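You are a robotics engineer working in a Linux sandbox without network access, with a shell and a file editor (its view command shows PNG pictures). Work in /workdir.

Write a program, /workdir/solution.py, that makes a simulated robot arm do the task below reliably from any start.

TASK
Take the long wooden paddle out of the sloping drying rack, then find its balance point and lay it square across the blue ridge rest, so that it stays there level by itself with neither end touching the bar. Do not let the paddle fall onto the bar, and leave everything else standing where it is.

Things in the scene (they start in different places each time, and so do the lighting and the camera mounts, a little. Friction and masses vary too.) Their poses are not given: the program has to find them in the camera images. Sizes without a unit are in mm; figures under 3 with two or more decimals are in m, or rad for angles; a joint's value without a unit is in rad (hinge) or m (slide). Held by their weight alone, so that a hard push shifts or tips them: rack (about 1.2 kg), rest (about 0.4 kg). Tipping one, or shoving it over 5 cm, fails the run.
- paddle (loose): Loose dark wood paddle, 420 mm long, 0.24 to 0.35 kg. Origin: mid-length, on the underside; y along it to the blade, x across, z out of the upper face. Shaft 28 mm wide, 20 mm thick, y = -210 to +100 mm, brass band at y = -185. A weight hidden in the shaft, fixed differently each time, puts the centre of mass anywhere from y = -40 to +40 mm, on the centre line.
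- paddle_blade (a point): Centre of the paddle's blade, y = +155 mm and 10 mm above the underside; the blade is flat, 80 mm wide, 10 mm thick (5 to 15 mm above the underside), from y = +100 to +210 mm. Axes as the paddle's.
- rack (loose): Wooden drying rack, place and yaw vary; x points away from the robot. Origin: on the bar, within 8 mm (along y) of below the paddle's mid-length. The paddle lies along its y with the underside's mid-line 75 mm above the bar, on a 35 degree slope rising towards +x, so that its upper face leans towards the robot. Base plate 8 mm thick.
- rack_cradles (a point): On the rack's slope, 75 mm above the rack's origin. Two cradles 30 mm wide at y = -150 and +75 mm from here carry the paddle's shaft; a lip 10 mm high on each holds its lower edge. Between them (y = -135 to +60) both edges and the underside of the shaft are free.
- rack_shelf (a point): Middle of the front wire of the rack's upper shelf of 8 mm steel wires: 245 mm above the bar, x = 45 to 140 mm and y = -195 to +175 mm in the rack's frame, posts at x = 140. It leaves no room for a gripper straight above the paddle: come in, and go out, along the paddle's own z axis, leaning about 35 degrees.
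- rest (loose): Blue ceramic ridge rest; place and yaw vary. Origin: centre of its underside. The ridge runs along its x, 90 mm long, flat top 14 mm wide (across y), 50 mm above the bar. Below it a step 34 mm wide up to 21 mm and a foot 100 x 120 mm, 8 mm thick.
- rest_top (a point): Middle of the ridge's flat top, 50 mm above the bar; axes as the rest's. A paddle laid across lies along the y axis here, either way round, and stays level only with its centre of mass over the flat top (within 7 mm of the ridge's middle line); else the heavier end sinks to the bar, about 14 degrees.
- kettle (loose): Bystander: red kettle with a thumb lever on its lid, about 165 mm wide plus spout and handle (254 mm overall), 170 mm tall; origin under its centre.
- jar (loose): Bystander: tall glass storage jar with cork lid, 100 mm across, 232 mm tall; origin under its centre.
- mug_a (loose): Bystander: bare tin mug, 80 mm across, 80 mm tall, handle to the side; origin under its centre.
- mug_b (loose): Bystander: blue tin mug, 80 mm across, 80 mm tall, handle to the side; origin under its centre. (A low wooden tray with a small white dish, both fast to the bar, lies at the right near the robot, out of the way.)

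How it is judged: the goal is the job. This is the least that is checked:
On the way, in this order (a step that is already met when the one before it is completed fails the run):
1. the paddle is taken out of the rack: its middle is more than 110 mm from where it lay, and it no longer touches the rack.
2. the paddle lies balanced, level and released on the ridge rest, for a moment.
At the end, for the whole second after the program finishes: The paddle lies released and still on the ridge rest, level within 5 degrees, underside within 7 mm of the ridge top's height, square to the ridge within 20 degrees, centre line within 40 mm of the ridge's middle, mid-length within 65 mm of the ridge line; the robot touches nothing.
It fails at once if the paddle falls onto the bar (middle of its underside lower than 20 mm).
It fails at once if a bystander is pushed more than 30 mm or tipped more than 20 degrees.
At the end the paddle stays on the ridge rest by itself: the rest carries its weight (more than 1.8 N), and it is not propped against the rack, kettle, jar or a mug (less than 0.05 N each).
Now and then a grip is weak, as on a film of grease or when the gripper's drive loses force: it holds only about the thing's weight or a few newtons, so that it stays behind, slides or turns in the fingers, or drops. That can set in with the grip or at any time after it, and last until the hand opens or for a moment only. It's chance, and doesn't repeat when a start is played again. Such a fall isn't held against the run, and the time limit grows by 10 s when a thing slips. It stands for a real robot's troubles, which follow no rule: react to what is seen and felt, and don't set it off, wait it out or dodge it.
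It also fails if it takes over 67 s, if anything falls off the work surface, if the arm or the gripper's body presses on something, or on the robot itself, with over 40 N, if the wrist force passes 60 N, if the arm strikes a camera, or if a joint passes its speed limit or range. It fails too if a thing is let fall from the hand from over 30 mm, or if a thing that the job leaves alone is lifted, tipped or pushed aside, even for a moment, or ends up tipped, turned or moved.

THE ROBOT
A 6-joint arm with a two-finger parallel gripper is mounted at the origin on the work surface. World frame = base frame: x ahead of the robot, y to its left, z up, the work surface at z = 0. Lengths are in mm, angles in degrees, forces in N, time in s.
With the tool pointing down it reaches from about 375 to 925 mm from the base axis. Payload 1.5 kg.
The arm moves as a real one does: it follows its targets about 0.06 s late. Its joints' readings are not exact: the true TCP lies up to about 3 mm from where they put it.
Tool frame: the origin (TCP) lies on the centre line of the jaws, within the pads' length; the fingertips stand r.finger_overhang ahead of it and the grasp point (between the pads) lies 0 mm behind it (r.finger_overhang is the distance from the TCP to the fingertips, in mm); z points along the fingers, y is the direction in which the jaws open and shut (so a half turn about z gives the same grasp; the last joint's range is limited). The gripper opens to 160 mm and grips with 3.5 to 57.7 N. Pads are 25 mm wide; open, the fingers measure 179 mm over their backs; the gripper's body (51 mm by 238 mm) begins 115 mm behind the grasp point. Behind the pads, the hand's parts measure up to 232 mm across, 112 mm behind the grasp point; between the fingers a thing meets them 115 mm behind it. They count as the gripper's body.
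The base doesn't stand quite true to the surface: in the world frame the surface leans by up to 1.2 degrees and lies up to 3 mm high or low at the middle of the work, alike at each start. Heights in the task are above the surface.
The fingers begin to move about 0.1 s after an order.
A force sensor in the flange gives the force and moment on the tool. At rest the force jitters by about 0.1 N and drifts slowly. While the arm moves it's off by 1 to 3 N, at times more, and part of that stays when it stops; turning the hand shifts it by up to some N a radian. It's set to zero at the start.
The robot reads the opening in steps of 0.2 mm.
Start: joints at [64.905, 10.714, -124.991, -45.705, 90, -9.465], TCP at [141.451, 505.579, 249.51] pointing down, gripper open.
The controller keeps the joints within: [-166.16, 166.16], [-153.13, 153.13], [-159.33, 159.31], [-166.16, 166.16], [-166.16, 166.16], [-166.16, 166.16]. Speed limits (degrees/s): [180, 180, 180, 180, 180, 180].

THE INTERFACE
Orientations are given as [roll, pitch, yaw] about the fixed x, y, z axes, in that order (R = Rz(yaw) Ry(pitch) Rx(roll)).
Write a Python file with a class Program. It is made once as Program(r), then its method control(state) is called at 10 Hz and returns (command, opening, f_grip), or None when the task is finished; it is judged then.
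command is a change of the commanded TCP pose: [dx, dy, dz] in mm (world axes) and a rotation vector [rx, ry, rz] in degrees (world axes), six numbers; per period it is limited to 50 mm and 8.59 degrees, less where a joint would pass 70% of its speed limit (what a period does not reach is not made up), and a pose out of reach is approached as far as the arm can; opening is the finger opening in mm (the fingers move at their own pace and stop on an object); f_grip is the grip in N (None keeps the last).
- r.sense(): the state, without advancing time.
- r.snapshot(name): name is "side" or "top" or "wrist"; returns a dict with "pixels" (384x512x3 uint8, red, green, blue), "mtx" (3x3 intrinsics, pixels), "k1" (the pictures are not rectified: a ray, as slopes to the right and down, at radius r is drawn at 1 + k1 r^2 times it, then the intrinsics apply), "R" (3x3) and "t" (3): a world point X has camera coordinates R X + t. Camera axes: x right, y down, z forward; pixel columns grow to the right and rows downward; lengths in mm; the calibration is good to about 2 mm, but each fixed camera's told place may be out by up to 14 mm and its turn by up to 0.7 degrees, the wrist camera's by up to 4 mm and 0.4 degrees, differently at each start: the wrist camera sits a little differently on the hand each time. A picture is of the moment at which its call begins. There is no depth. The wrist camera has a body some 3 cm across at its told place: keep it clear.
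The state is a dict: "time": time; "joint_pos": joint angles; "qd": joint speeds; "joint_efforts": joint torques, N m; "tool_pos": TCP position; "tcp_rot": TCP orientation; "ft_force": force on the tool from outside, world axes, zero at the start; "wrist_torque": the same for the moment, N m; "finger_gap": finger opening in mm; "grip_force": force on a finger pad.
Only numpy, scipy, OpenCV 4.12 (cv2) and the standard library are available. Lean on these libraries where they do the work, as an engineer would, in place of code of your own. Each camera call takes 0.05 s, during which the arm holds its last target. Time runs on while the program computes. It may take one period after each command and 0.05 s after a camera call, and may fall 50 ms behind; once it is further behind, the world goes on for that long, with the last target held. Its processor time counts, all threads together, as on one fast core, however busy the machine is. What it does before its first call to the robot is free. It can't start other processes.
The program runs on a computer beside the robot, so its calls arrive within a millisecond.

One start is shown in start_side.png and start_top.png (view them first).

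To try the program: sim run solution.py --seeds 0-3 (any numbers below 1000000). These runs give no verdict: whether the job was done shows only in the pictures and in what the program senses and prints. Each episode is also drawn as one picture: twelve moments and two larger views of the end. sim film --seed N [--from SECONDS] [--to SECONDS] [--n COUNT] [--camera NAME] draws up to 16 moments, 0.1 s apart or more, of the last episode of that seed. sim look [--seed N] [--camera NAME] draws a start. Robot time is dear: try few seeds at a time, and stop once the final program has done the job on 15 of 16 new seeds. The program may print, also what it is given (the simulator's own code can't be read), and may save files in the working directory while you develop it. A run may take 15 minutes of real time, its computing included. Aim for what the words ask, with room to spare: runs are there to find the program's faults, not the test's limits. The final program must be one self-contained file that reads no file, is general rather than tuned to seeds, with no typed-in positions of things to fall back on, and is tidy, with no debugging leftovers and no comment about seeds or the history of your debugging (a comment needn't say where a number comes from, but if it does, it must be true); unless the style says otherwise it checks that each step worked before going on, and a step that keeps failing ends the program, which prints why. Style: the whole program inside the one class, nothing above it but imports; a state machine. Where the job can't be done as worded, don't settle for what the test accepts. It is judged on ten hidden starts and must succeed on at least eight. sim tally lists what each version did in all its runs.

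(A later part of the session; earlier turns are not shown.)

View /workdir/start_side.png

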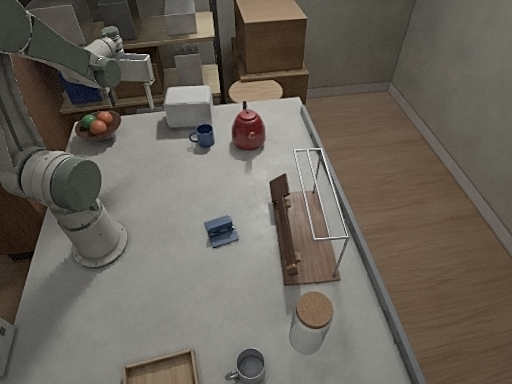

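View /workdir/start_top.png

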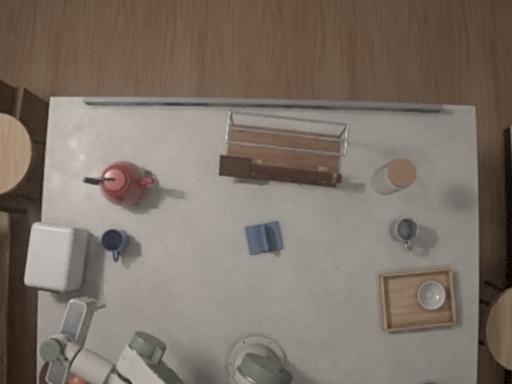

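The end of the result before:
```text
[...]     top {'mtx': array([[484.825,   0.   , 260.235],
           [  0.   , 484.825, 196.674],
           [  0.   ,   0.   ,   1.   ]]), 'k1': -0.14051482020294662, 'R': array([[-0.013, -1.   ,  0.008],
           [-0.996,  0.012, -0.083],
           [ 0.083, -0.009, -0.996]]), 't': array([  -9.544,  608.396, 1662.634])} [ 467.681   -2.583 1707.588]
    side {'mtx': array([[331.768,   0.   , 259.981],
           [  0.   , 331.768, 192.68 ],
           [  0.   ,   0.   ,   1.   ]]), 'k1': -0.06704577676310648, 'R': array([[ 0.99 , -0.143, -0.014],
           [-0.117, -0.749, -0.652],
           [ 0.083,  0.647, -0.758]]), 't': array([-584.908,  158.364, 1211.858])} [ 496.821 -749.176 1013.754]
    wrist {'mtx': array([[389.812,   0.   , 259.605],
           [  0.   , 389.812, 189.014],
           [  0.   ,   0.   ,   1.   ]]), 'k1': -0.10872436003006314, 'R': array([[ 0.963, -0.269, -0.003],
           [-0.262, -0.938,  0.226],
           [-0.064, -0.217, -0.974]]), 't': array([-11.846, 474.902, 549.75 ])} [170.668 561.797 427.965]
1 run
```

```bash
cd /workdir; python3 -c "
import cv2,numpy as np
I=[cv2.imread(f'pics/look_{i}.png') for i in range(1,13)]
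C=[cv2.resize(i[100:270,170:360],None,fx=2.7,fy=2.7,interpolation=cv2.INTER_CUBIC) for i in I]
cv2.imwrite('m.png',np.vstack([np.hstack(C[k*3:k*3+3]) for k in range(3)]))
for k,pts in ((0,[(220,167),(280,176),(280,164),(225,238),(108,245),(200,280)]),(6,[(220,177),(280,180),(290,168),(272,245),(408,228),(240,260)]),(1,[(195,186),(250,177),(250,163),(232,247),(118,248),(200,280)])):
  for x,y in pts: print(k,I[k][y,x][::-1],cv2.cvtColor(I[k],cv2.COLOR_BGR2HSV)[y,x])
"
```

View /workdir/m.png

```text
0 [87 65 55] [ 9 94 87]
0 [83 63 53] [10 92 83]
0 [115  84  67] [ 11 106 115]
0 [103 122 142] [105  70 142]
0 [45 52 73] [113  98  73]
0 [184 179 171] [ 18  18 184]
6 [104  89  81] [ 10  56 104]
6 [97 80 72] [10 66 97]
6 [110  87  71] [ 12  90 110]
6 [ 88  96 106] [107  43 106]
6 [55 57 66] [115  42  66]
6 [154 151 147] [ 17  12 154]
1 [62 50 43] [11 78 62]
1 [60 48 42] [10 77 60]
1 [150 117  98] [ 11  88 150]
1 [ 88 101 114] [105  58 114]
1 [35 43 65] [112 118  65]
1 [177 174 169] [ 19  12 177]
```

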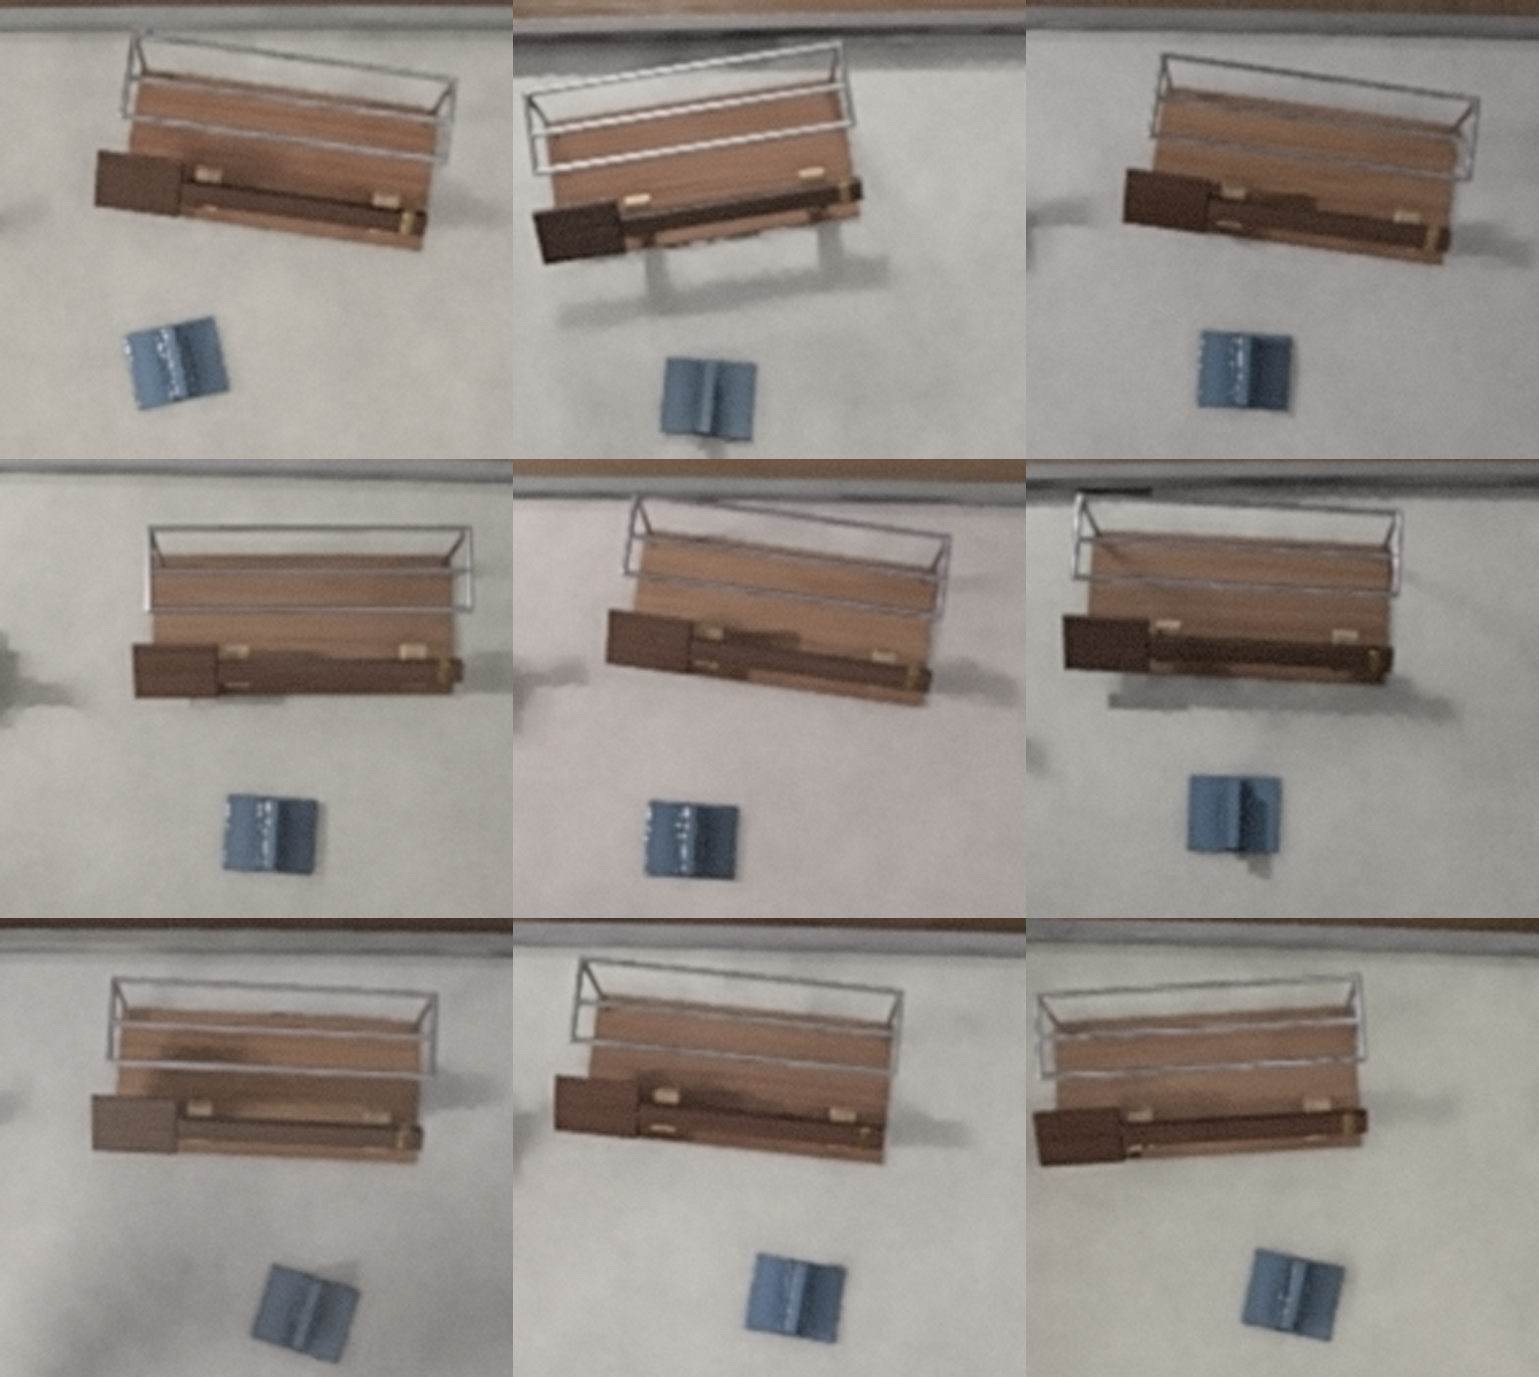

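```bash
cd /workdir; cat > t0.py <<'E'
import cv2,numpy as np,pickle,time
D=pickle.load(open('d/p0.pkl','rb'))
def project(c,X):
    p=X@c['R'].T+c['t']; u=p[...,:2]/p[...,2:]
    u=u*(1+c['k1']*(u*u).sum(-1,keepdims=True))
    return u*c['mtx'][0,0]+c['mtx'][:2,2]
def plan(c,z,img):
    x,y=np.meshgrid(np.arange(200,920,3.),np.arange(-480,480,3.))
    uv=project(c,np.dstack([x,y,0*x+z])).astype('f')
    return cv2.remap(img,uv,None,cv2.INTER_LINEAR).astype('f')
out=[]
for i in range(1,13):
    img=cv2.imread(f'pics/look_{i}.png')[...,::-1].copy()
    P=cv2.GaussianBlur(plan(D['top'],8,img),(0,0),1); P/=np.median(P.reshape(-1,3),0)
    w=np.log(P[...,0]/P[...,2])
    o=np.zeros(P.shape,'u1')
    for ch,m in ((0,w<-.15),(2,w>.13)):
        m=m.astype('u1')
        o[...,ch]=m*255
        m=cv2.morphologyEx(m,cv2.MORPH_CLOSE,np.ones((7,7)))
        for c in cv2.findContours(m,0,1)[0]:
            if cv2.contourArea(c)>300:
                (a,b),(w_,h),an=cv2.minAreaRect(c); print(i,ch,np.round([200+3*a,-480+3*b,w_*3,h*3,an]))
    out.append(o)
cv2.imwrite('m.png',np.vstack([np.hstack(out[:6]),np.hstack(out[6:])]))
E
python3 t0.py
```

View /workdir/m.png

```text
1 0 [480.  74. 100. 119.  12.]
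1 2 [624. 430.  93. 147.  90.]
1 2 [748. -49. 437. 191.  81.]
1 2 [ 270. -450.   60.  141.   90.]
2 0 [434.  49. 114.  97.  85.]
2 2 [641. 420. 114. 156.  90.]
2 2 [722.  66. 175. 425.   8.]
2 2 [ 264. -460.   39.  129.   90.]
3 0 [469.  20. 116.  97.  86.]
3 2 [660. 423. 108. 153.  90.]
3 2 [726. -48. 431. 189.  81.]
3 2 [ 246. -426.  108.   93.   90.]
4 0 [461. -48. 114.  96.  85.]
4 2 [678. 410. 135. 153.  90.]
4 2 [737. -88. 429. 186.  90.]
4 2 [ 258. -465.   30.  117.   90.]
5 0 [455.  72. 114.  95.  85.]
5 2 [654. 420. 114. 147.  90.]
5 2 [747. -41. 428. 183.  81.]
5 2 [ 256. -447.   66.  111.   90.]
6 0 [490.  32. 119.  98.  87.]
6 2 [665. 430.  93. 150.  90.]
6 2 [759.  35. 431. 188.  87.]
6 2 [ 280. -464.   33.  159.   90.]
7 0 [436. -93. 110.  92.  72.]
7 2 [660. 434.  87. 153.  90.]
7 2 [736. -38. 426. 192.  87.]
7 2 [ 632. -458.   45.   96.   90.]
7 2 [ 258. -448.   63.  117.   90.]
8 0 [455. -64. 118.  99.  79.]
8 2 [654. 411. 132. 153.  90.]
8 2 [747.  25. 437. 187.  83.]
8 2 [ 260. -464.   33.  120.   90.]
9 0 [460. -43. 117.  98.  77.]
9 2 [647. 432.  90. 150.  90.]
9 2 [736.  76. 189. 435.   3.]
9 2 [ 266. -442.   75.  132.   90.]
10 0 [454.  -8. 117.  99.  73.]
10 2 [641. 428.  99. 150.  90.]
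10 2 [749. -37. 188. 429.   5.]
10 2 [ 260. -446.   69.  120.   90.]
11 0 [509.  80. 111.  90.  90.]
11 2 [690. 430. 141.  93.  -0.]
11 2 [782. -73. 427. 189.  81.]
11 2 [ 256. -442.   75.  111.   90.]
12 0 [461. -50.  97. 116.   5.]
12 2 [628. 404. 147. 147.  90.]
12 2 [714. -35. 431. 188.  82.]
12 2 [ 258. -460.   39.  117.   90.]
```

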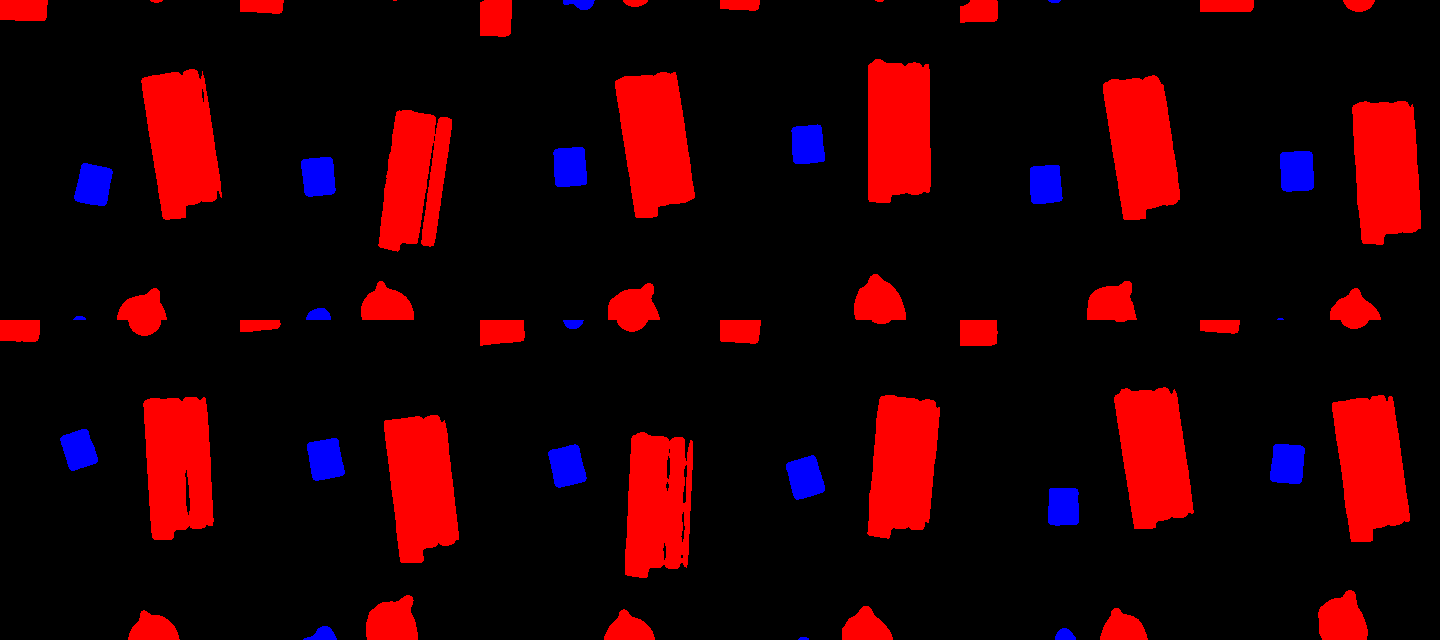

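```bash
cd /workdir; cat > p1.py <<'E'
import numpy as np, pickle, time, cv2, os
from scipy.spatial.transform import Rotation as Rot
def project(c,X):
    p=X@c['R'].T+c['t']; u=p[...,:2]/p[...,2:]
    u=u*(1+c['k1']*(u*u).sum(-1,keepdims=True))
    return u*c['mtx'][0,0]+c['mtx'][:2,2]
def blob(c,z,sg,size):
    x,y=np.meshgrid(np.arange(200,920,3.),np.arange(-480,480,3.))
    P=cv2.remap(c['pixels'],project(c,np.dstack([x,y,0*x+z])).astype('f'),None,1).astype('f')
    P=cv2.GaussianBlur(P,(0,0),1)+1; P/=np.median(P.reshape(-1,3),0)
    m=cv2.morphologyEx((sg*np.log(P[...,0]/P[...,2])>.13).astype('u1'),cv2.MORPH_CLOSE,np.ones((7,7)))
    best=[]
    for k in cv2.findContours(m,0,1)[0]:
        (a,b),(w,h),an=cv2.minAreaRect(k)
        if w>h: w,h,an=h,w,an-90
        best.append((abs(3*w-size[0])+abs(3*h-size[1]),200+3*a,-480+3*b,3*w,an))
    return min(best)[1:]
G=Rot.from_euler('xyz',[180,0,90],degrees=True)
class Program:
    def __init__(s,r):
        s.r=r; s.g=s.run(); s.log=[]; s.pics=[]; s.tag=''
    def control(s,st):
        s.st=st; s.log.append(dict(st,tag=s.tag))
        c=next(s.g,None)
        if c is None:
            pickle.dump((s.log,s.pics,s.est),open(f'd/p1_{int(s.pics[0][1]["mtx"][0,0]*1000)}_{int(s.est[0][0])}.pkl','wb')); return None
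        return c,s.op,20
    def pose(s): return np.array(s.st['tool_pos']),Rot.from_euler('xyz',s.st['tcp_rot'],degrees=True)
    def move(s,p,R,v=300):
        s.tag='move'
        p0,R0=s.pose(); d=np.r_[p-p0,(R*R0.inv()).as_rotvec(degrees=True)]
        n=int(max(4,15*np.linalg.norm(d[:3])/v,15*np.linalg.norm(d[3:])/50))
        u=np.linspace(0,1,n+1); u=u*u*(3-2*u)
        for k in np.diff(u): yield d*k
        for i in range(3): yield np.zeros(6)
        s.tag='hold'
        for i in range(10): yield np.zeros(6)
        p0,R0=s.pose(); print('err',np.r_[p-p0,(R*R0.inv()).as_rotvec(degrees=True)].round(2),s.st['joint_pos'].round())
    def snap(s,n='wrist'): s.pics.append((n,s.r.snapshot(n),s.st))
    def run(s):
        s.op=160
        s.snap('top'); s.snap('side'); s.snap()
        c=s.pics[0][1]
        x,y,w,an=blob(c,8,-1,(100,120)); rest=np.array([x,y,0]); Rr=Rot.from_euler('z',an,degrees=True)
        x,y,w,an=blob(c,80,1,(180,420)); Rk=Rot.from_euler('z',an,degrees=True); pad=np.array([x,y,75])+Rk.apply([45-w/2,0,0])
        Rp=Rk*Rot.from_euler('y',-35,degrees=True); s.est=(rest,Rr.as_matrix(),pad,Rp.as_matrix())
        yield np.zeros(6)
        s.op=130
        yield from s.move(rest+Rr.apply([0,0,250]),Rr*G); s.snap()
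        yield from s.move(rest+Rr.apply([0,-60,110]),Rr*G); s.snap()
        yield from s.move(rest+Rr.apply([0,0,110]),Rr*G); s.snap(); s.snap('side'); s.snap('top')
        yield from s.move(rest+Rr.apply([0,0,120]),Rr*G,20)
        s.op=28
        yield from s.move(rest+Rr.apply([0,0,110]),Rr*G,20); s.snap()
        s.op=80
        yield from s.move(pad+Rp.apply([0,0,200]),Rp*G); s.snap()
        yield from s.move(pad+Rp.apply([0,80,130]),Rp*G); s.snap()
        yield from s.move(pad+Rp.apply([0,-120,130]),Rp*G); s.snap()
        yield from s.move(pad+Rp.apply([0,0,130]),Rp*G); s.snap()
        yield from s.move(pad+Rp.apply([0,0,145]),Rp*G,30)
        yield from s.move(pad+Rp.apply([0,0,130]),Rp*G,30)
E
sim run p1.py --seeds 0; sim run p1.py --seeds 3;  sim run p1.py --seeds 6; ls d
cat > t1.py <<'E'
import pickle,glob,numpy as np,cv2,itertools
np.set_printoptions(precision=4,suppress=True,linewidth=170)
rows=[]
for f in sorted(glob.glob('d/p1_*')):
    log,pics,est=pickle.load(open(f,'rb')); print(f)
    for t,g in itertools.groupby(log,lambda l:l['tag']):
        g=list(g)
        if t=='hold':
            W=np.array([np.r_[l['ft_force'],l['wrist_torque']] for l in g]); print(round(g[0]['time'],1),W.mean(0),W.std(0),np.std([l['tool_pos'] for l in g],0))
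    rows.append(np.vstack([pics[i][1]['pixels'] for i in (4,8,9,10,11)]))
cv2.imwrite('m.png',np.hstack(rows)[...,::-1])
E
python3 t1.py
```

View /workdir/m.png

```text
seed 0: ran (26.25 s)
  peaks (forces smoothed over 0.04 s; joint_speed as a share of its limit): {'wrist_N': 3.81, 'joint_speed': 0.35}
  printed:
    err [-2.78 -5.62 -7.62 -1.13 -0.03  0.01] [  -1.    5. -130.  -45.   91. -103.]
    err [-0.38 -0.12 -0.82  0.    0.1  -0.01] [  -8.   30. -138.  -79.   90. -110.]
    err [ 0.37  0.32  0.82  0.   -0.1   0.03] [  -2.   30. -140.  -80.   90. -103.]
    err [-0.07 -0.29 -0.09 -0.    0.01 -0.03] [  -1.   28. -139.  -78.   90. -103.]
    err [ 0.07 -0.    0.06  0.   -0.01 -0.  ] [  -2.   30. -140.  -80.   90. -103.]
    err [-0.02  0.03 -0.17  0.    0.01  0.  ] [ -11.   38. -144. -127.   91.  -92.]
    err [ 0.07  0.43 -0.36 -0.    0.01  0.04] [  -1.   49. -133. -127.   86.  -84.]
    err [-0.18 -1.13  0.54 -0.   -0.03 -0.11] [ -26.   49. -137. -129.  100. -104.]
    err [ 0.13  1.54  0.01 -0.    0.    0.14] [ -11.   50. -136. -130.   91.  -92.]
    err [ 0.08 -0.98  0.07  0.   -0.01 -0.09] [ -11.   47. -138. -130.   91.  -92.]
    err [-0.12  0.13 -0.11  0.    0.02  0.01] [ -11.   50. -136. -130.   91.  -92.]
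seed 0 drawn, picture: /workdir/pics/film_2_0.png
1 run
seed 3: ran (26.35 s)
  peaks (forces smoothed over 0.04 s; joint_speed as a share of its limit): {'wrist_N': 3.93, 'joint_speed': 0.43}
  printed:
    err [-2.83 -5.7  -7.65 -1.11  0.24  0.  ] [ -16.   -1. -137.  -45.   91. -104.]
    err [-0.41  0.13 -0.75  0.04  0.1   0.01] [ -24.   29. -147.  -86.   90. -112.]
    err [ 0.46  0.13  0.75 -0.03 -0.1   0.03] [ -16.   29. -148.  -87.   90. -104.]
    err [-0.09 -0.24 -0.   -0.    0.   -0.03] [ -16.   26. -148.  -84.   90. -104.]
    err [ 0.07 -0.03  0.01 -0.   -0.   -0.  ] [ -16.   29. -148.  -87.   90. -104.]
    err [-0.05  0.04 -0.13  0.01  0.01 -0.  ] [ -23.   37. -150. -129.  104. -111.]
    err [-0.31  0.74 -1.04  0.01  0.1   0.07] [ -11.   50. -143. -138.   97. -100.]
    err [ 0.21 -1.23  1.15 -0.02 -0.12 -0.12] [ -34.   46. -137. -123.  110. -121.]
    err [ 0.24  1.2   0.06 -0.01 -0.01  0.12] [ -21.   49. -142. -134.  103. -109.]
    err [-0.02 -0.73  0.04 -0.   -0.01 -0.07] [ -21.   47. -144. -133.  103. -109.]
    err [-0.14 -0.01 -0.11  0.01  0.02 -0.01] [ -21.   49. -142. -134.  103. -109.]
seed 3 drawn, picture: /workdir/pics/film_3_3.png
1 run
seed 6: ran (26.75 s)
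  peaks (forces smoothed over 0.04 s; joint_speed as a share of its limit): {'wrist_N': 3.89, 'joint_speed': 0.41}
  printed:
    err [-2.79 -5.77 -7.67 -1.02  0.5   0.  ] [ -25.   -0. -136.  -46.   91.  -99.]
    err [-0.3   0.29 -0.7   0.06  0.07  0.01] [ -33.   29. -146.  -85.   90. -107.]
    err [ 0.35  0.05  0.73 -0.05 -0.07  0.03] [ -25.   29. -146.  -85.   90.  -99.]
    err [-0.08 -0.24 -0.    0.   -0.   -0.03] [ -25.   27. -146.  -82.   90.  -99.]
    err [ 0.05 -0.01  0.02  0.   -0.    0.01] [ -25.   29. -146.  -85.   90.  -99.]
    err [ 0.02 -0.05 -0.01 -0.   -0.   -0.01] [ -17.   38. -147. -128.   99. -103.]
    err [-0.24  0.72 -1.02  0.01  0.09  0.07] [  -5.   50. -138. -133.   92.  -93.]
    err [ 0.05 -1.27  1.04 -0.01 -0.09 -0.12] [ -29.   48. -136. -125.  106. -114.]
    err [ 0.24  1.41  0.02 -0.   -0.    0.14] [ -16.   50. -139. -132.   98. -101.]
    err [-0.01 -0.82  0.04  0.   -0.01 -0.08] [ -16.   47. -140. -132.   98. -102.]
    err [-0.13  0.02 -0.11  0.01  0.02  0.  ] [ -15.   50. -139. -132.   98. -101.]
seed 6 drawn, picture: /workdir/pics/film_4_6.png
1 run
p0.pkl
p1_484825_434.pkl
p1_484825_435.pkl
p1_484825_479.pkl
d/p1_484825_434.pkl
4.0 [-0.3198  0.1    -0.3535 -0.046   0.0372 -0.0021] [0.089  0.1286 0.0797 0.0067 0.0032 0.0044] [0.0409 0.0408 0.0423]
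6.1 [-0.2275  0.0486 -0.3576 -0.0226  0.0274  0.0028] [0.0665 0.0749 0.0978 0.0042 0.0052 0.0027] [0.1199 0.1661 0.0598]
7.8 [-0.1882  0.2196  0.0978 -0.0319  0.0145  0.0063] [0.059  0.0921 0.0896 0.0031 0.0036 0.0051] [0.0787 0.0243 0.0305]
10.1 [-0.2891 -0.0176 -0.234  -0.0258  0.0293 -0.0033] [0.1045 0.087  0.0795 0.0037 0.0042 0.0056] [0.0403 0.0269 0.0446]
12.1 [-0.3764 -0.2015  0.2997 -0.0492  0.0184 -0.0091] [0.0737 0.0941 0.0999 0.007  0.0039 0.0022] [0.0354 0.1057 0.0872]
14.6 [-0.7155  0.0321  0.4346 -0.0223  0.7407 -0.0093] [0.0825 0.0788 0.0606 0.0056 0.0041 0.0035] [0.0139 0.0999 0.0331]
16.4 [-0.4622  0.2093  0.3261 -0.0172  0.7448  0.0003] [0.0726 0.0671 0.1226 0.0036 0.0031 0.0046] [0.0348 0.0283 0.1002]
18.6 [-0.5828  0.0614  0.4676 -0.0238  0.7355 -0.0104] [0.0817 0.0661 0.0921 0.0021 0.0029 0.003 ] [0.0444 0.0141 0.1321]
20.5 [-0.5449  0.3086  0.5873 -0.0207  0.7364 -0.0007] [0.1366 0.1209 0.1142 0.006  0.0062 0.003 ] [0.0506 0.0357 0.1148]
22.6 [-0.5204  0.3132  0.201  -0.0159  0.7465  0.0033] [0.0899 0.0933 0.1261 0.0052 0.004  0.0038] [0.0284 0.0246 0.1192]
24.6 [-0.4778 -0.0394  0.6833 -0.0316  0.7274 -0.015 ] [0.0802 0.0569 0.0943 0.0026 0.0034 0.0049] [0.0292 0.0166 0.114 ]
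d/p1_484825_435.pkl
3.6 [-0.8999  0.0872 -0.6956 -0.0538  0.0365  0.008 ] [0.1223 0.1441 0.0786 0.0033 0.0031 0.0026] [0.0417 0.0213 0.0425]
5.8 [-0.1765  0.0212 -0.6057 -0.0299  0.0241  0.0016] [0.1386 0.1237 0.1421 0.0086 0.0031 0.0027] [0.1835 0.1411 0.0804]
7.5 [-0.4111 -0.0756 -0.7257 -0.0354  0.0219  0.0051] [0.0896 0.0768 0.0823 0.0045 0.0039 0.0043] [0.1252 0.0145 0.0426]
9.8 [-0.5553 -0.1364 -0.7911 -0.0369  0.0262  0.0059] [0.1092 0.082  0.1197 0.0019 0.0043 0.005 ] [0.0352 0.0149 0.0428]
11.8 [-0.5759 -0.0718 -0.4839 -0.0324  0.0261  0.0027] [0.116  0.0773 0.091  0.0027 0.0032 0.0042] [0.0398 0.1065 0.0867]
14.2 [-0.9032  0.0959 -0.441  -0.0456  0.7698  0.0059] [0.1103 0.1399 0.0529 0.0062 0.0054 0.0035] [0.0268 0.1659 0.0179]
16.0 [-0.6609  0.0028 -0.3184 -0.0465  0.7697 -0.0007] [0.1371 0.0993 0.1443 0.0038 0.0042 0.004 ] [0.0264 0.0275 0.0796]
18.2 [-0.4276 -0.4142 -0.1627 -0.0516  0.7599 -0.0026] [0.0773 0.092  0.115  0.0043 0.003  0.0024] [0.1036 0.0403 0.026 ]
20.1 [-0.7191  0.3606 -0.179  -0.041   0.7661  0.0051] [0.1127 0.1005 0.1041 0.0042 0.0059 0.003 ] [0.0907 0.0403 0.0555]
22.1 [-0.3512 -0.0543 -0.1929 -0.0474  0.7606 -0.0005] [0.1118 0.1362 0.1635 0.0039 0.003  0.004 ] [0.0306 0.0131 0.1156]
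24.1 [-0.8792  0.1392  0.1334 -0.0443  0.7637  0.0053] [0.0858 0.0822 0.0597 0.003  0.0042 0.0026] [0.0328 0.0133 0.1143]
d/p1_484825_479.pkl
3.4 [-3.7279  0.0515 -0.1565 -0.0488  0.1414  0.006 ] [0.0954 0.084  0.1113 0.0042 0.0048 0.0041] [0.0569 0.0168 0.042 ]
5.5 [-3.4291 -0.2518 -0.4503 -0.0348  0.1278  0.0026] [0.1698 0.1567 0.1187 0.0047 0.004  0.003 ] [0.1545 0.0608 0.0699]
7.2 [-3.3151 -0.0067 -0.3365 -0.0301  0.1257  0.0033] [0.0894 0.1163 0.1339 0.0036 0.0041 0.004 ] [0.0801 0.0295 0.0854]
9.5 [-3.6059 -0.5197 -0.4474 -0.0459  0.1349  0.0086] [0.088  0.1037 0.1088 0.0027 0.0059 0.0048] [0.0446 0.012  0.0249]
11.5 [-3.5526 -0.2165 -0.2432 -0.0362  0.1348  0.0032] [0.1465 0.0775 0.1139 0.0027 0.0063 0.0039] [0.0528 0.1133 0.0887]
14.1 [-0.8505  0.105  -0.6297  0.0944  0.7794 -0.0033] [0.0567 0.1661 0.0758 0.0039 0.0048 0.0029] [0.0142 0.175  0.0163]
15.9 [-0.6242  0.3906 -0.7687  0.1056  0.7795 -0.0005] [0.107  0.0632 0.1208 0.0036 0.0042 0.0035] [0.0226 0.0264 0.0817]
18.1 [-0.4877 -0.1423 -0.418   0.0872  0.7667 -0.0055] [0.0868 0.073  0.1191 0.0044 0.0058 0.0041] [0.0327 0.0273 0.1253]
20.0 [-0.456   0.3374 -0.4071  0.1074  0.767   0.001 ] [0.0992 0.068  0.1077 0.0035 0.0041 0.0042] [0.0334 0.0564 0.1472]
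22.1 [-0.3932  0.1333 -0.8072  0.0935  0.7701 -0.0016] [0.1062 0.1245 0.1064 0.0051 0.0028 0.0034] [0.0193 0.0649 0.1165]
24.1 [-0.7342 -0.0431 -0.4509  0.0896  0.7771 -0.0036] [0.129  0.0754 0.101  0.0041 0.0026 0.004 ] [0.0268 0.0312 0.1168]
```

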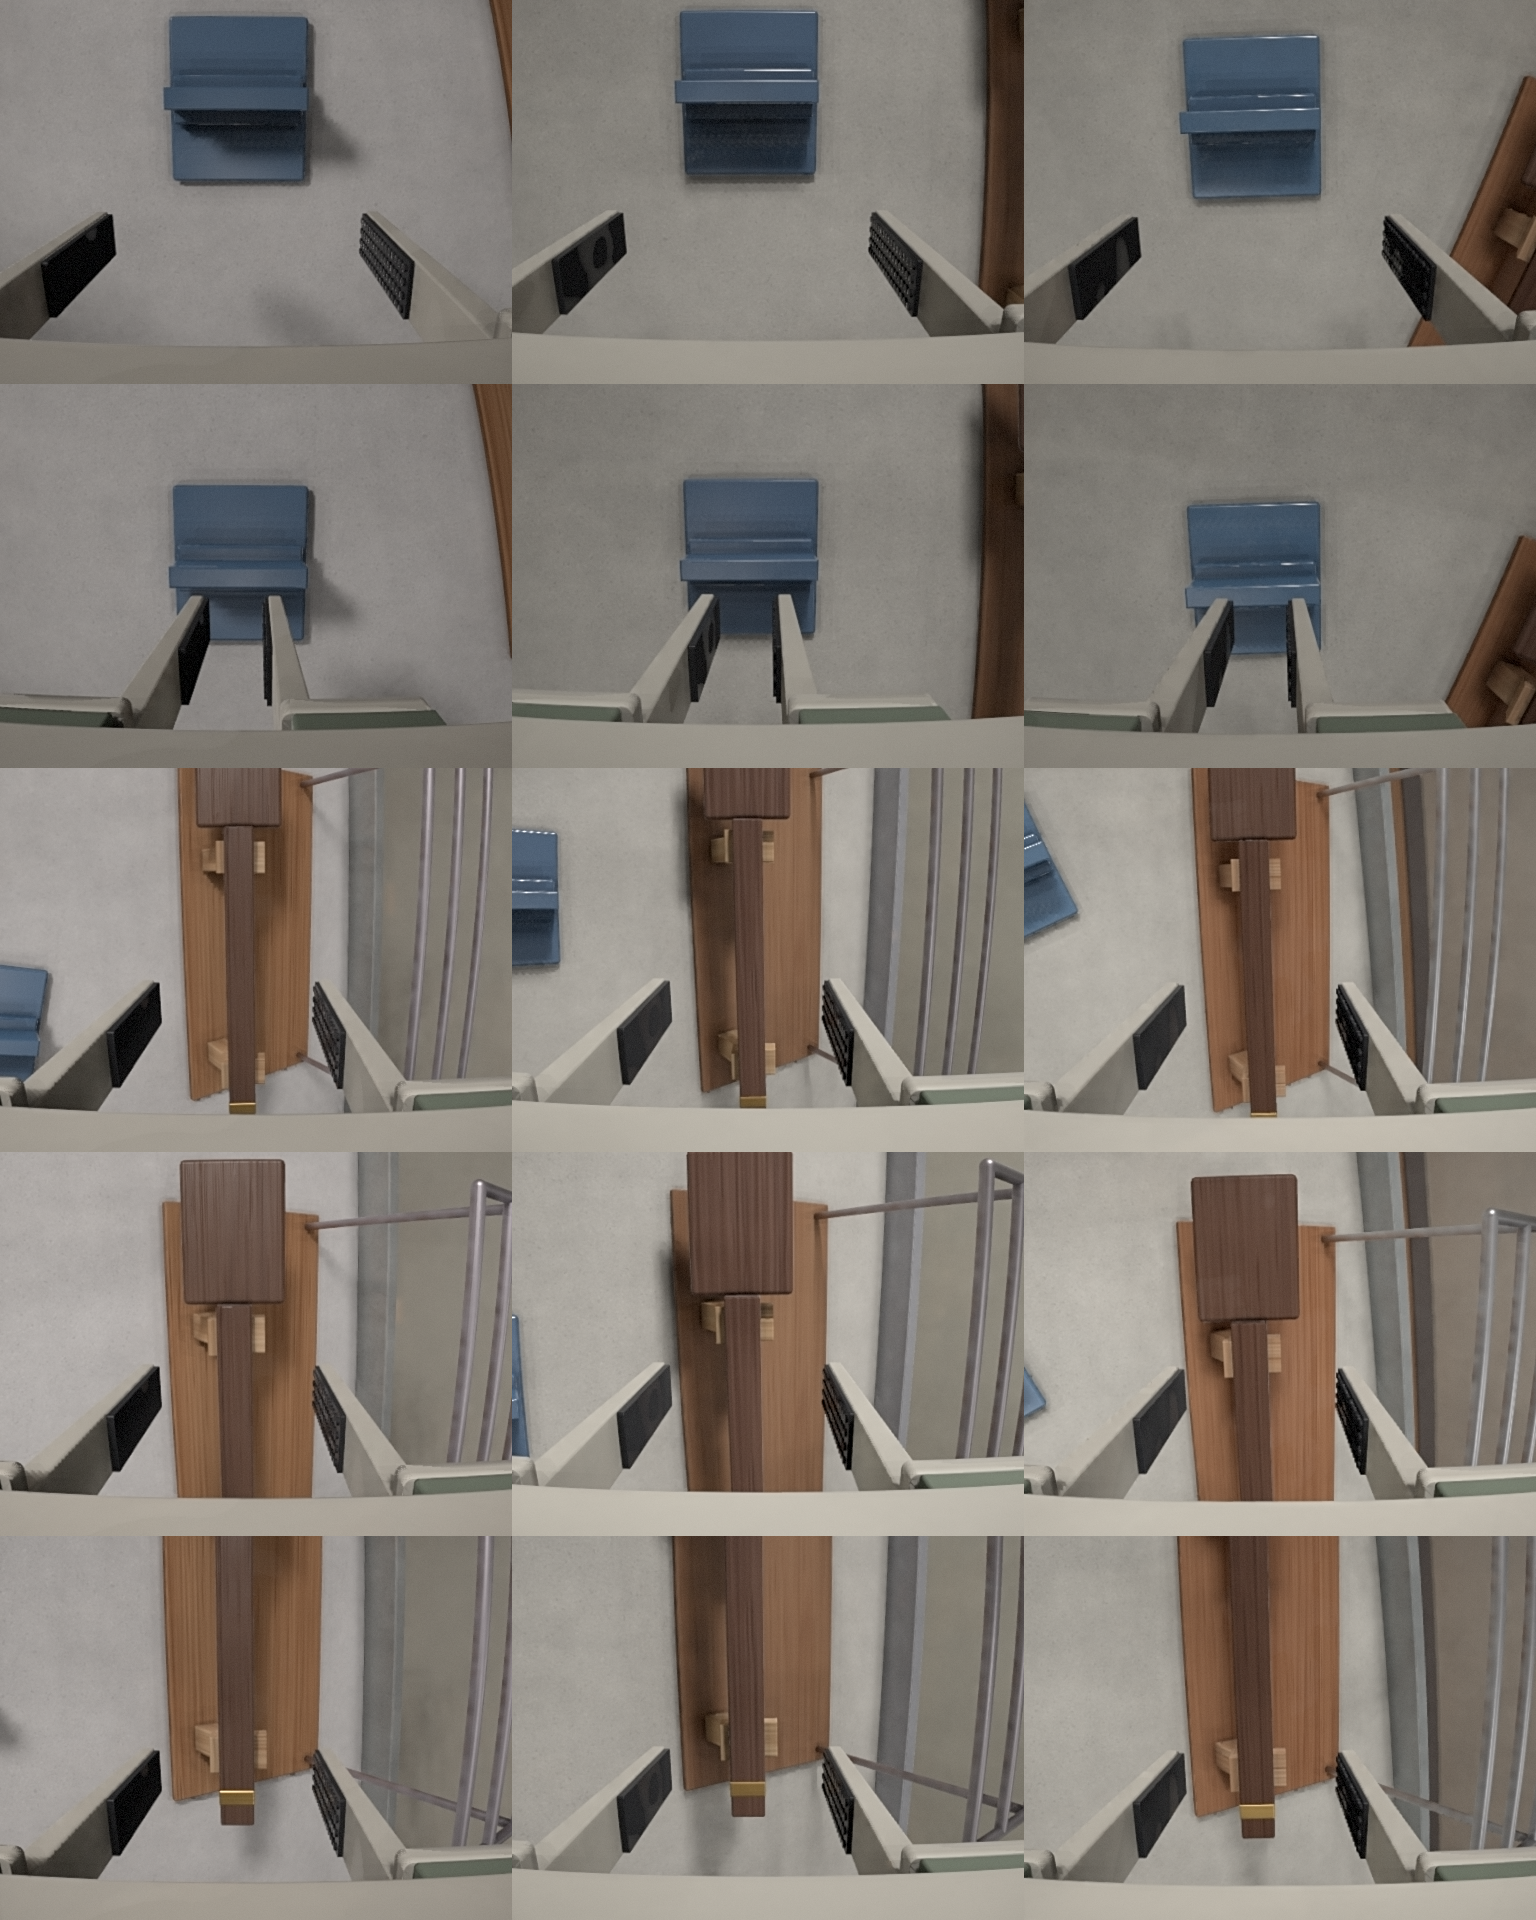

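```bash
cd /workdir; cat > plot.py <<'E'
import numpy as np,cv2
def plot(t,Y,names,f='m.png',W=1700,H=150):
    im=np.full((H*len(Y),W,3),255,'u1'); t=np.array(t); x=(t-t[0])/(t[-1]-t[0])*(W-1)
    for s in range(int(t[0])+1,int(t[-1])+1):
        X=int((s-t[0])/(t[-1]-t[0])*(W-1)); cv2.line(im,(X,0),(X,len(im)),(225,225,225)); cv2.putText(im,str(s),(X,len(im)-3),0,.4,(0,0,0))
    for i,y in enumerate(Y):
        y=np.array(y); lo,hi=y.min(),y.max()
        cv2.polylines(im,[np.c_[x,H*(i+1)-5-(y-lo)/(hi-lo+1e-9)*(H-10)].astype('i')],0,(200,0,0),1,16)
        cv2.putText(im,f'{names[i]} {lo:.3f}..{hi:.3f}',(3,H*i+14),0,.5,(0,0,200)); cv2.line(im,(0,H*i),(W,H*i),0)
    if f: cv2.imwrite(f,im)
    return im
E
cat > t2.py <<'E'
import pickle,glob,numpy as np,cv2
from plot import plot
o=[]
for f in sorted(glob.glob('d/p1_*'))[:2]:
    log,pics,est=pickle.load(open(f,'rb')); log=[l for l in log if l['time']>14.6]
    W=np.array([np.r_[l['ft_force'],l['wrist_torque'],np.linalg.norm(l['qd'])] for l in log])
    o.append(plot([l['time'] for l in log],W.T,'fx fy fz tx ty tz qd'.split(),None,H=110))
cv2.imwrite('m.png',np.vstack(o))
E
python3 t2.py
```

View /workdir/m.png

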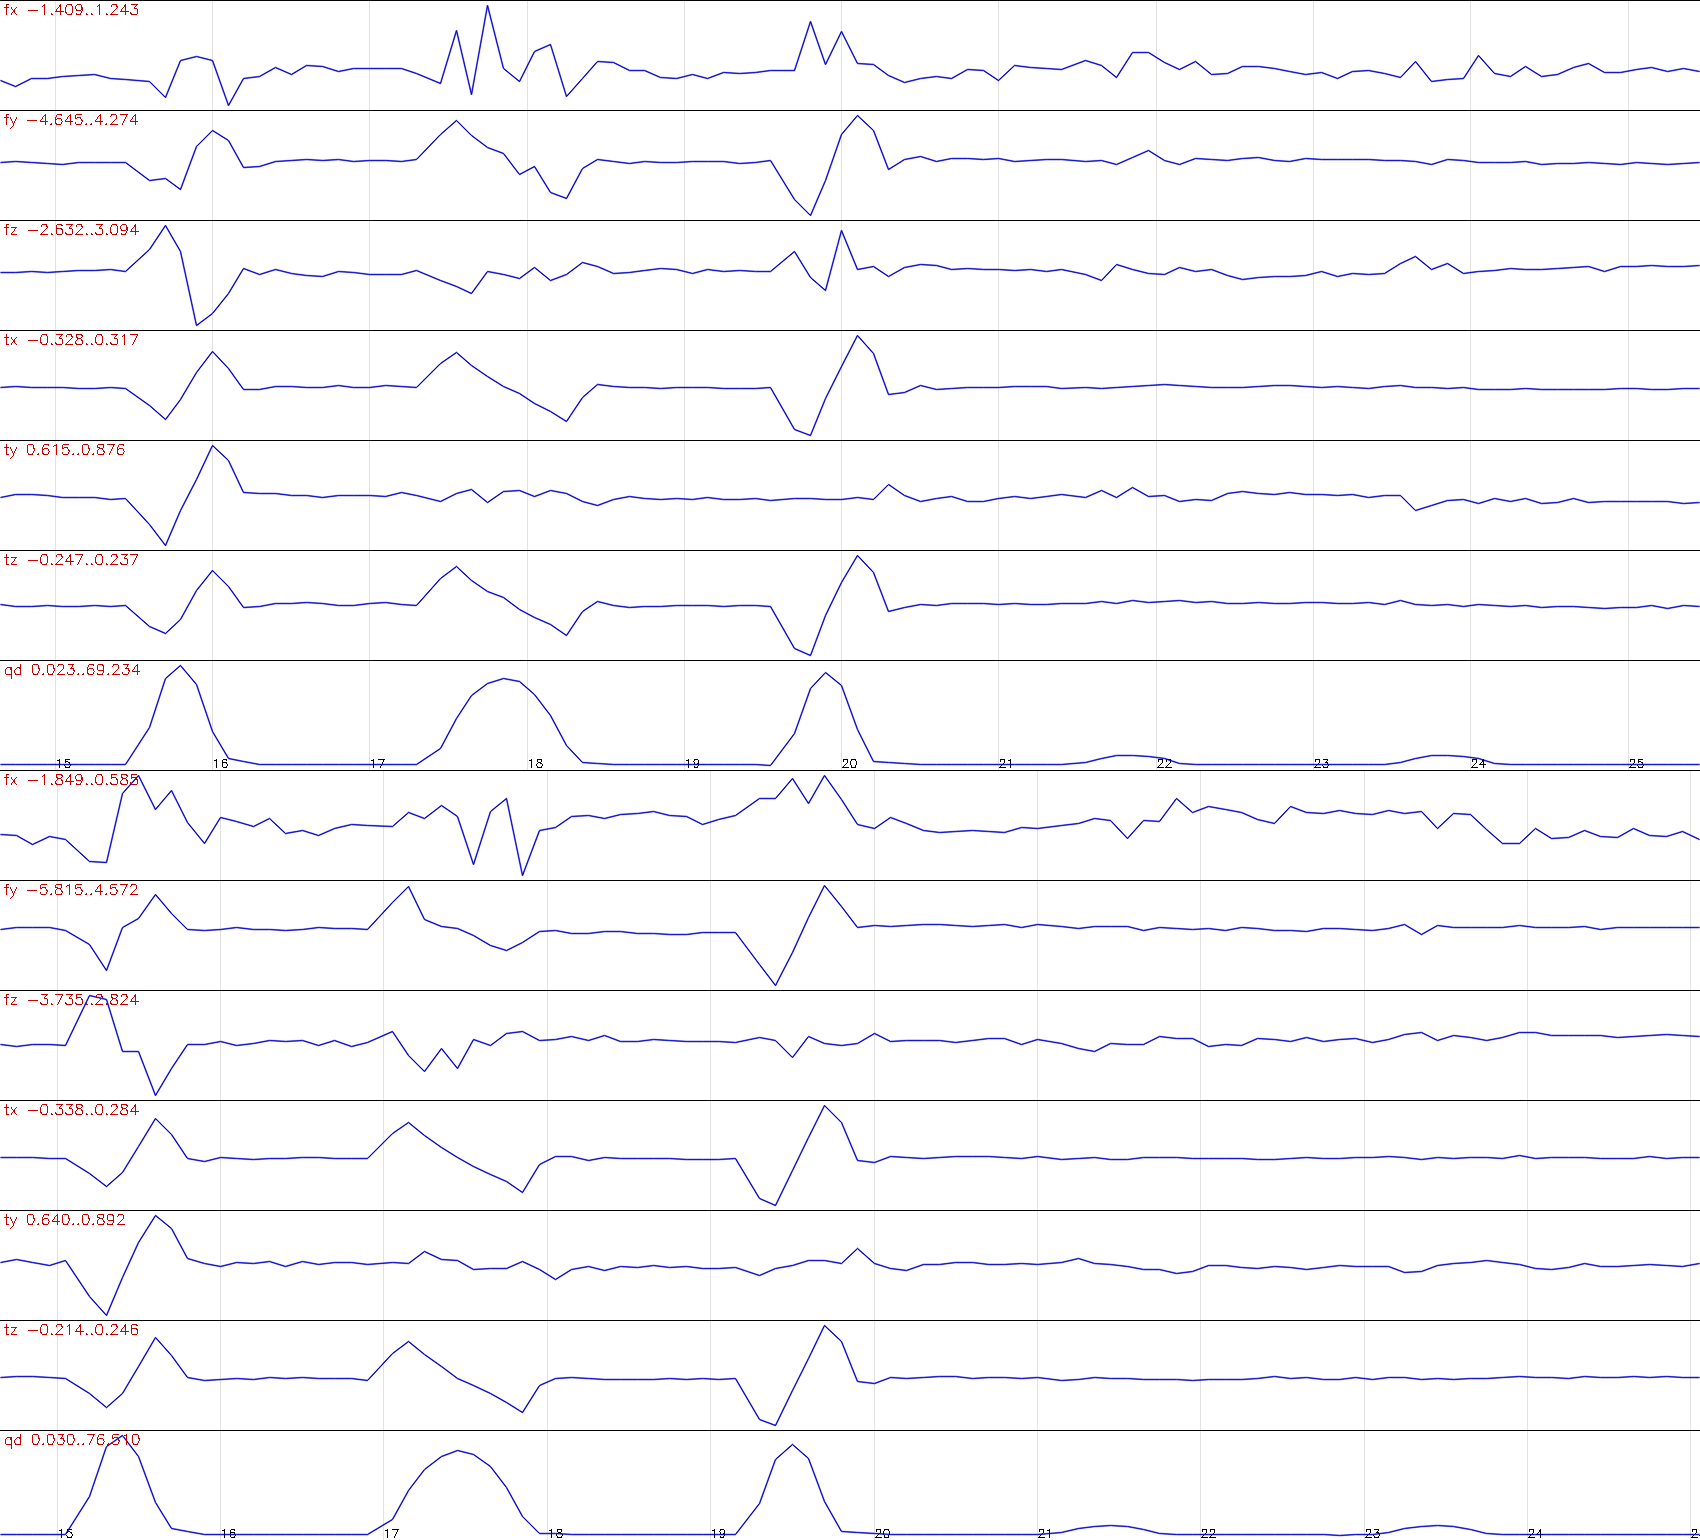

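```bash
cd /workdir; python3 - <<'E'
s=open('p1.py').read()
s=s[:s.index("        s.op=130")].replace('d/p1_','d/p2_')
s=s.replace("print('err'","(lambda *a:0)('err'")
s+='''        s.op=80
        yield from s.move(rest+Rr.apply([0,0,250]),Rr*G,450); s.snap()
        yield from s.move(pad+Rp.apply([0,0,130]),Rp*G); s.snap()
        for dz in (10,10,10,-10,-10,-10,10,10,-10,-10,4,4,4,4):
            p,R=s.pose()
            yield from s.move(p+Rp.apply([0,0,dz]),R,30)
'''
open('p2.py','w').write(s)
E
sim run p2.py --seeds 1-2; sed -e 's/p1_/p2_/' -e '/rows/d' t1.py > t3.py; python3 t3.py
```

```text
seed 1: ran (30.75 s)
  peaks (forces smoothed over 0.04 s; joint_speed as a share of its limit): {'wrist_N': 2.57, 'joint_speed': 0.7}
seed 2: ran (31.95 s)
  peaks (forces smoothed over 0.04 s; joint_speed as a share of its limit): {'wrist_N': 2.83, 'joint_speed': 0.7}
seed 1 drawn, picture: /workdir/pics/film_6_1.png
seed 2 drawn, picture: /workdir/pics/film_6_2.png
2 run
d/p2_484825_419.pkl
2.2 [ 0.2693  0.6521 -0.584  -0.0597  0.0256  0.0009] [0.1001 0.0642 0.0691 0.0045 0.0043 0.0033] [0.2115 0.0093 0.0539]
4.7 [-1.3364  1.1145  1.142  -0.102   0.7424  0.0234] [0.0874 0.1617 0.1484 0.006  0.0043 0.0036] [0.1644 0.1028 0.1098]
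6.5 [-1.3283  1.2753  1.0844 -0.1023  0.7395  0.025 ] [0.0856 0.0981 0.0879 0.0027 0.0038 0.0045] [0.0827 0.0149 0.0565]
8.2 [-1.0729  1.0168  1.3484 -0.0985  0.7376  0.0201] [0.0565 0.0652 0.0833 0.004  0.0033 0.0022] [0.0206 0.0088 0.0808]
9.8 [-1.2985  1.092   1.2929 -0.1031  0.7391  0.0213] [0.1263 0.0958 0.0808 0.0042 0.0038 0.0035] [0.0128 0.0107 0.0653]
11.6 [-1.3335  0.6993  1.267  -0.1024  0.7374  0.0206] [0.0896 0.1013 0.1094 0.0022 0.0046 0.0034] [0.0862 0.0105 0.0522]
13.2 [-1.2928  1.0255  1.4648 -0.097   0.7381  0.021 ] [0.0737 0.0983 0.0726 0.0047 0.0043 0.005 ] [0.0193 0.0095 0.0812]
14.9 [-1.5786  1.0805  1.3264 -0.0977  0.738   0.0265] [0.0864 0.1219 0.0983 0.003  0.0057 0.0027] [0.0316 0.0096 0.0977]
16.6 [-1.4777  1.2315  1.3042 -0.0978  0.7401  0.0241] [0.1028 0.0914 0.1149 0.0031 0.0024 0.0036] [0.0762 0.0183 0.0547]
18.4 [-1.3354  0.8285  1.2673 -0.1002  0.7405  0.0211] [0.1469 0.13   0.1165 0.0043 0.005  0.0029] [0.0183 0.0169 0.0801]
20.1 [-1.5871  0.7898  1.136  -0.101   0.7386  0.0261] [0.114  0.1022 0.0939 0.0027 0.0032 0.0037] [0.0819 0.0236 0.0558]
21.8 [-1.5198  1.0419  1.4893 -0.099   0.7385  0.0265] [0.0915 0.0752 0.1215 0.0032 0.0053 0.0052] [0.0291 0.0195 0.0878]
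23.4 [-1.2133  1.3131  1.3118 -0.1007  0.7399  0.0221] [0.1049 0.1405 0.1213 0.0036 0.0044 0.0026] [0.0373 0.0256 0.1349]
25.1 [-1.0291  1.2149  1.0911 -0.1039  0.7384  0.0214] [0.0859 0.1161 0.1123 0.0036 0.0047 0.0038] [0.0101 0.0177 0.0177]
26.9 [-1.1954  0.9191  1.0015 -0.1044  0.7414  0.0192] [0.0664 0.0793 0.1805 0.0048 0.0035 0.0025] [0.0081 0.0111 0.0147]
28.6 [-0.93    0.9228  0.7653 -0.1086  0.7413  0.0143] [0.1099 0.0949 0.1019 0.0035 0.0027 0.0045] [0.0111 0.0192 0.0162]
d/p2_484825_474.pkl
2.5 [-0.1002  0.1928 -0.4497 -0.0593  0.0268  0.006 ] [0.1456 0.1336 0.116  0.0048 0.0051 0.0052] [0.146  0.019  0.1121]
4.9 [-0.3601  0.1162  0.3065  0.0543  0.7311 -0.0036] [0.092  0.1024 0.1773 0.0032 0.0054 0.0033] [0.199  0.0713 0.1361]
6.8 [-0.4367 -0.0378  0.3161  0.057   0.7271 -0.0065] [0.1224 0.1035 0.135  0.004  0.0039 0.0014] [0.0267 0.0154 0.1161]
8.6 [-0.3379 -0.1023  0.2398  0.0607  0.729  -0.0052] [0.0889 0.092  0.0666 0.0024 0.0033 0.0043] [0.0318 0.0148 0.1382]
10.3 [-0.4461 -0.0839  0.0166  0.0608  0.7304 -0.0068] [0.0839 0.0863 0.1139 0.0033 0.003  0.0027] [0.0237 0.0105 0.122 ]
12.2 [-0.4492 -0.0969  0.7361  0.0572  0.7233 -0.0061] [0.0968 0.1194 0.1032 0.0025 0.0043 0.0023] [0.0287 0.0193 0.1141]
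13.9 [-0.4999  0.1511  0.57    0.0544  0.7248 -0.0047] [0.1107 0.069  0.0896 0.0034 0.0038 0.0045] [0.0299 0.0127 0.1327]
15.8 [-0.7776  0.3218  1.0846  0.0537  0.7174 -0.0041] [0.1139 0.0368 0.048  0.0027 0.0037 0.0029] [0.0327 0.0141 0.1305]
17.6 [-0.5236  0.0573  0.231   0.0552  0.7261 -0.0057] [0.1061 0.0938 0.1163 0.0024 0.0031 0.0058] [0.0314 0.032  0.1339]
19.4 [-0.505   0.2236  0.3182  0.0537  0.7266 -0.0027] [0.0791 0.0748 0.0922 0.0038 0.0044 0.0049] [0.0324 0.0132 0.1241]
21.1 [-0.8673  0.1391  0.5823  0.054   0.7203 -0.0063] [0.1223 0.0848 0.0572 0.003  0.0024 0.0026] [0.0307 0.0314 0.1201]
22.9 [-0.9337 -0.1232  0.9081  0.0584  0.7145 -0.0084] [0.1256 0.0995 0.0985 0.0027 0.0044 0.0016] [0.0354 0.0162 0.1354]
24.6 [-0.4998 -0.1584  0.366   0.06    0.7266 -0.0081] [0.1317 0.105  0.1633 0.0036 0.0027 0.004 ] [0.0394 0.0872 0.1398]
26.4 [-0.3989 -0.3473  0.3775  0.0618  0.7257 -0.0084] [0.0974 0.0612 0.1022 0.0028 0.0031 0.0037] [0.0082 0.022  0.0131]
28.1 [-0.3563  0.0768  0.4035  0.0568  0.7299 -0.0035] [0.1383 0.1237 0.12   0.0044 0.0043 0.0039] [0.0096 0.0127 0.0108]
29.8 [-0.7984 -0.0272  0.4834  0.0581  0.7206 -0.0093] [0.0841 0.083  0.0875 0.0035 0.004  0.0027] [0.0123 0.0161 0.0189]
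```

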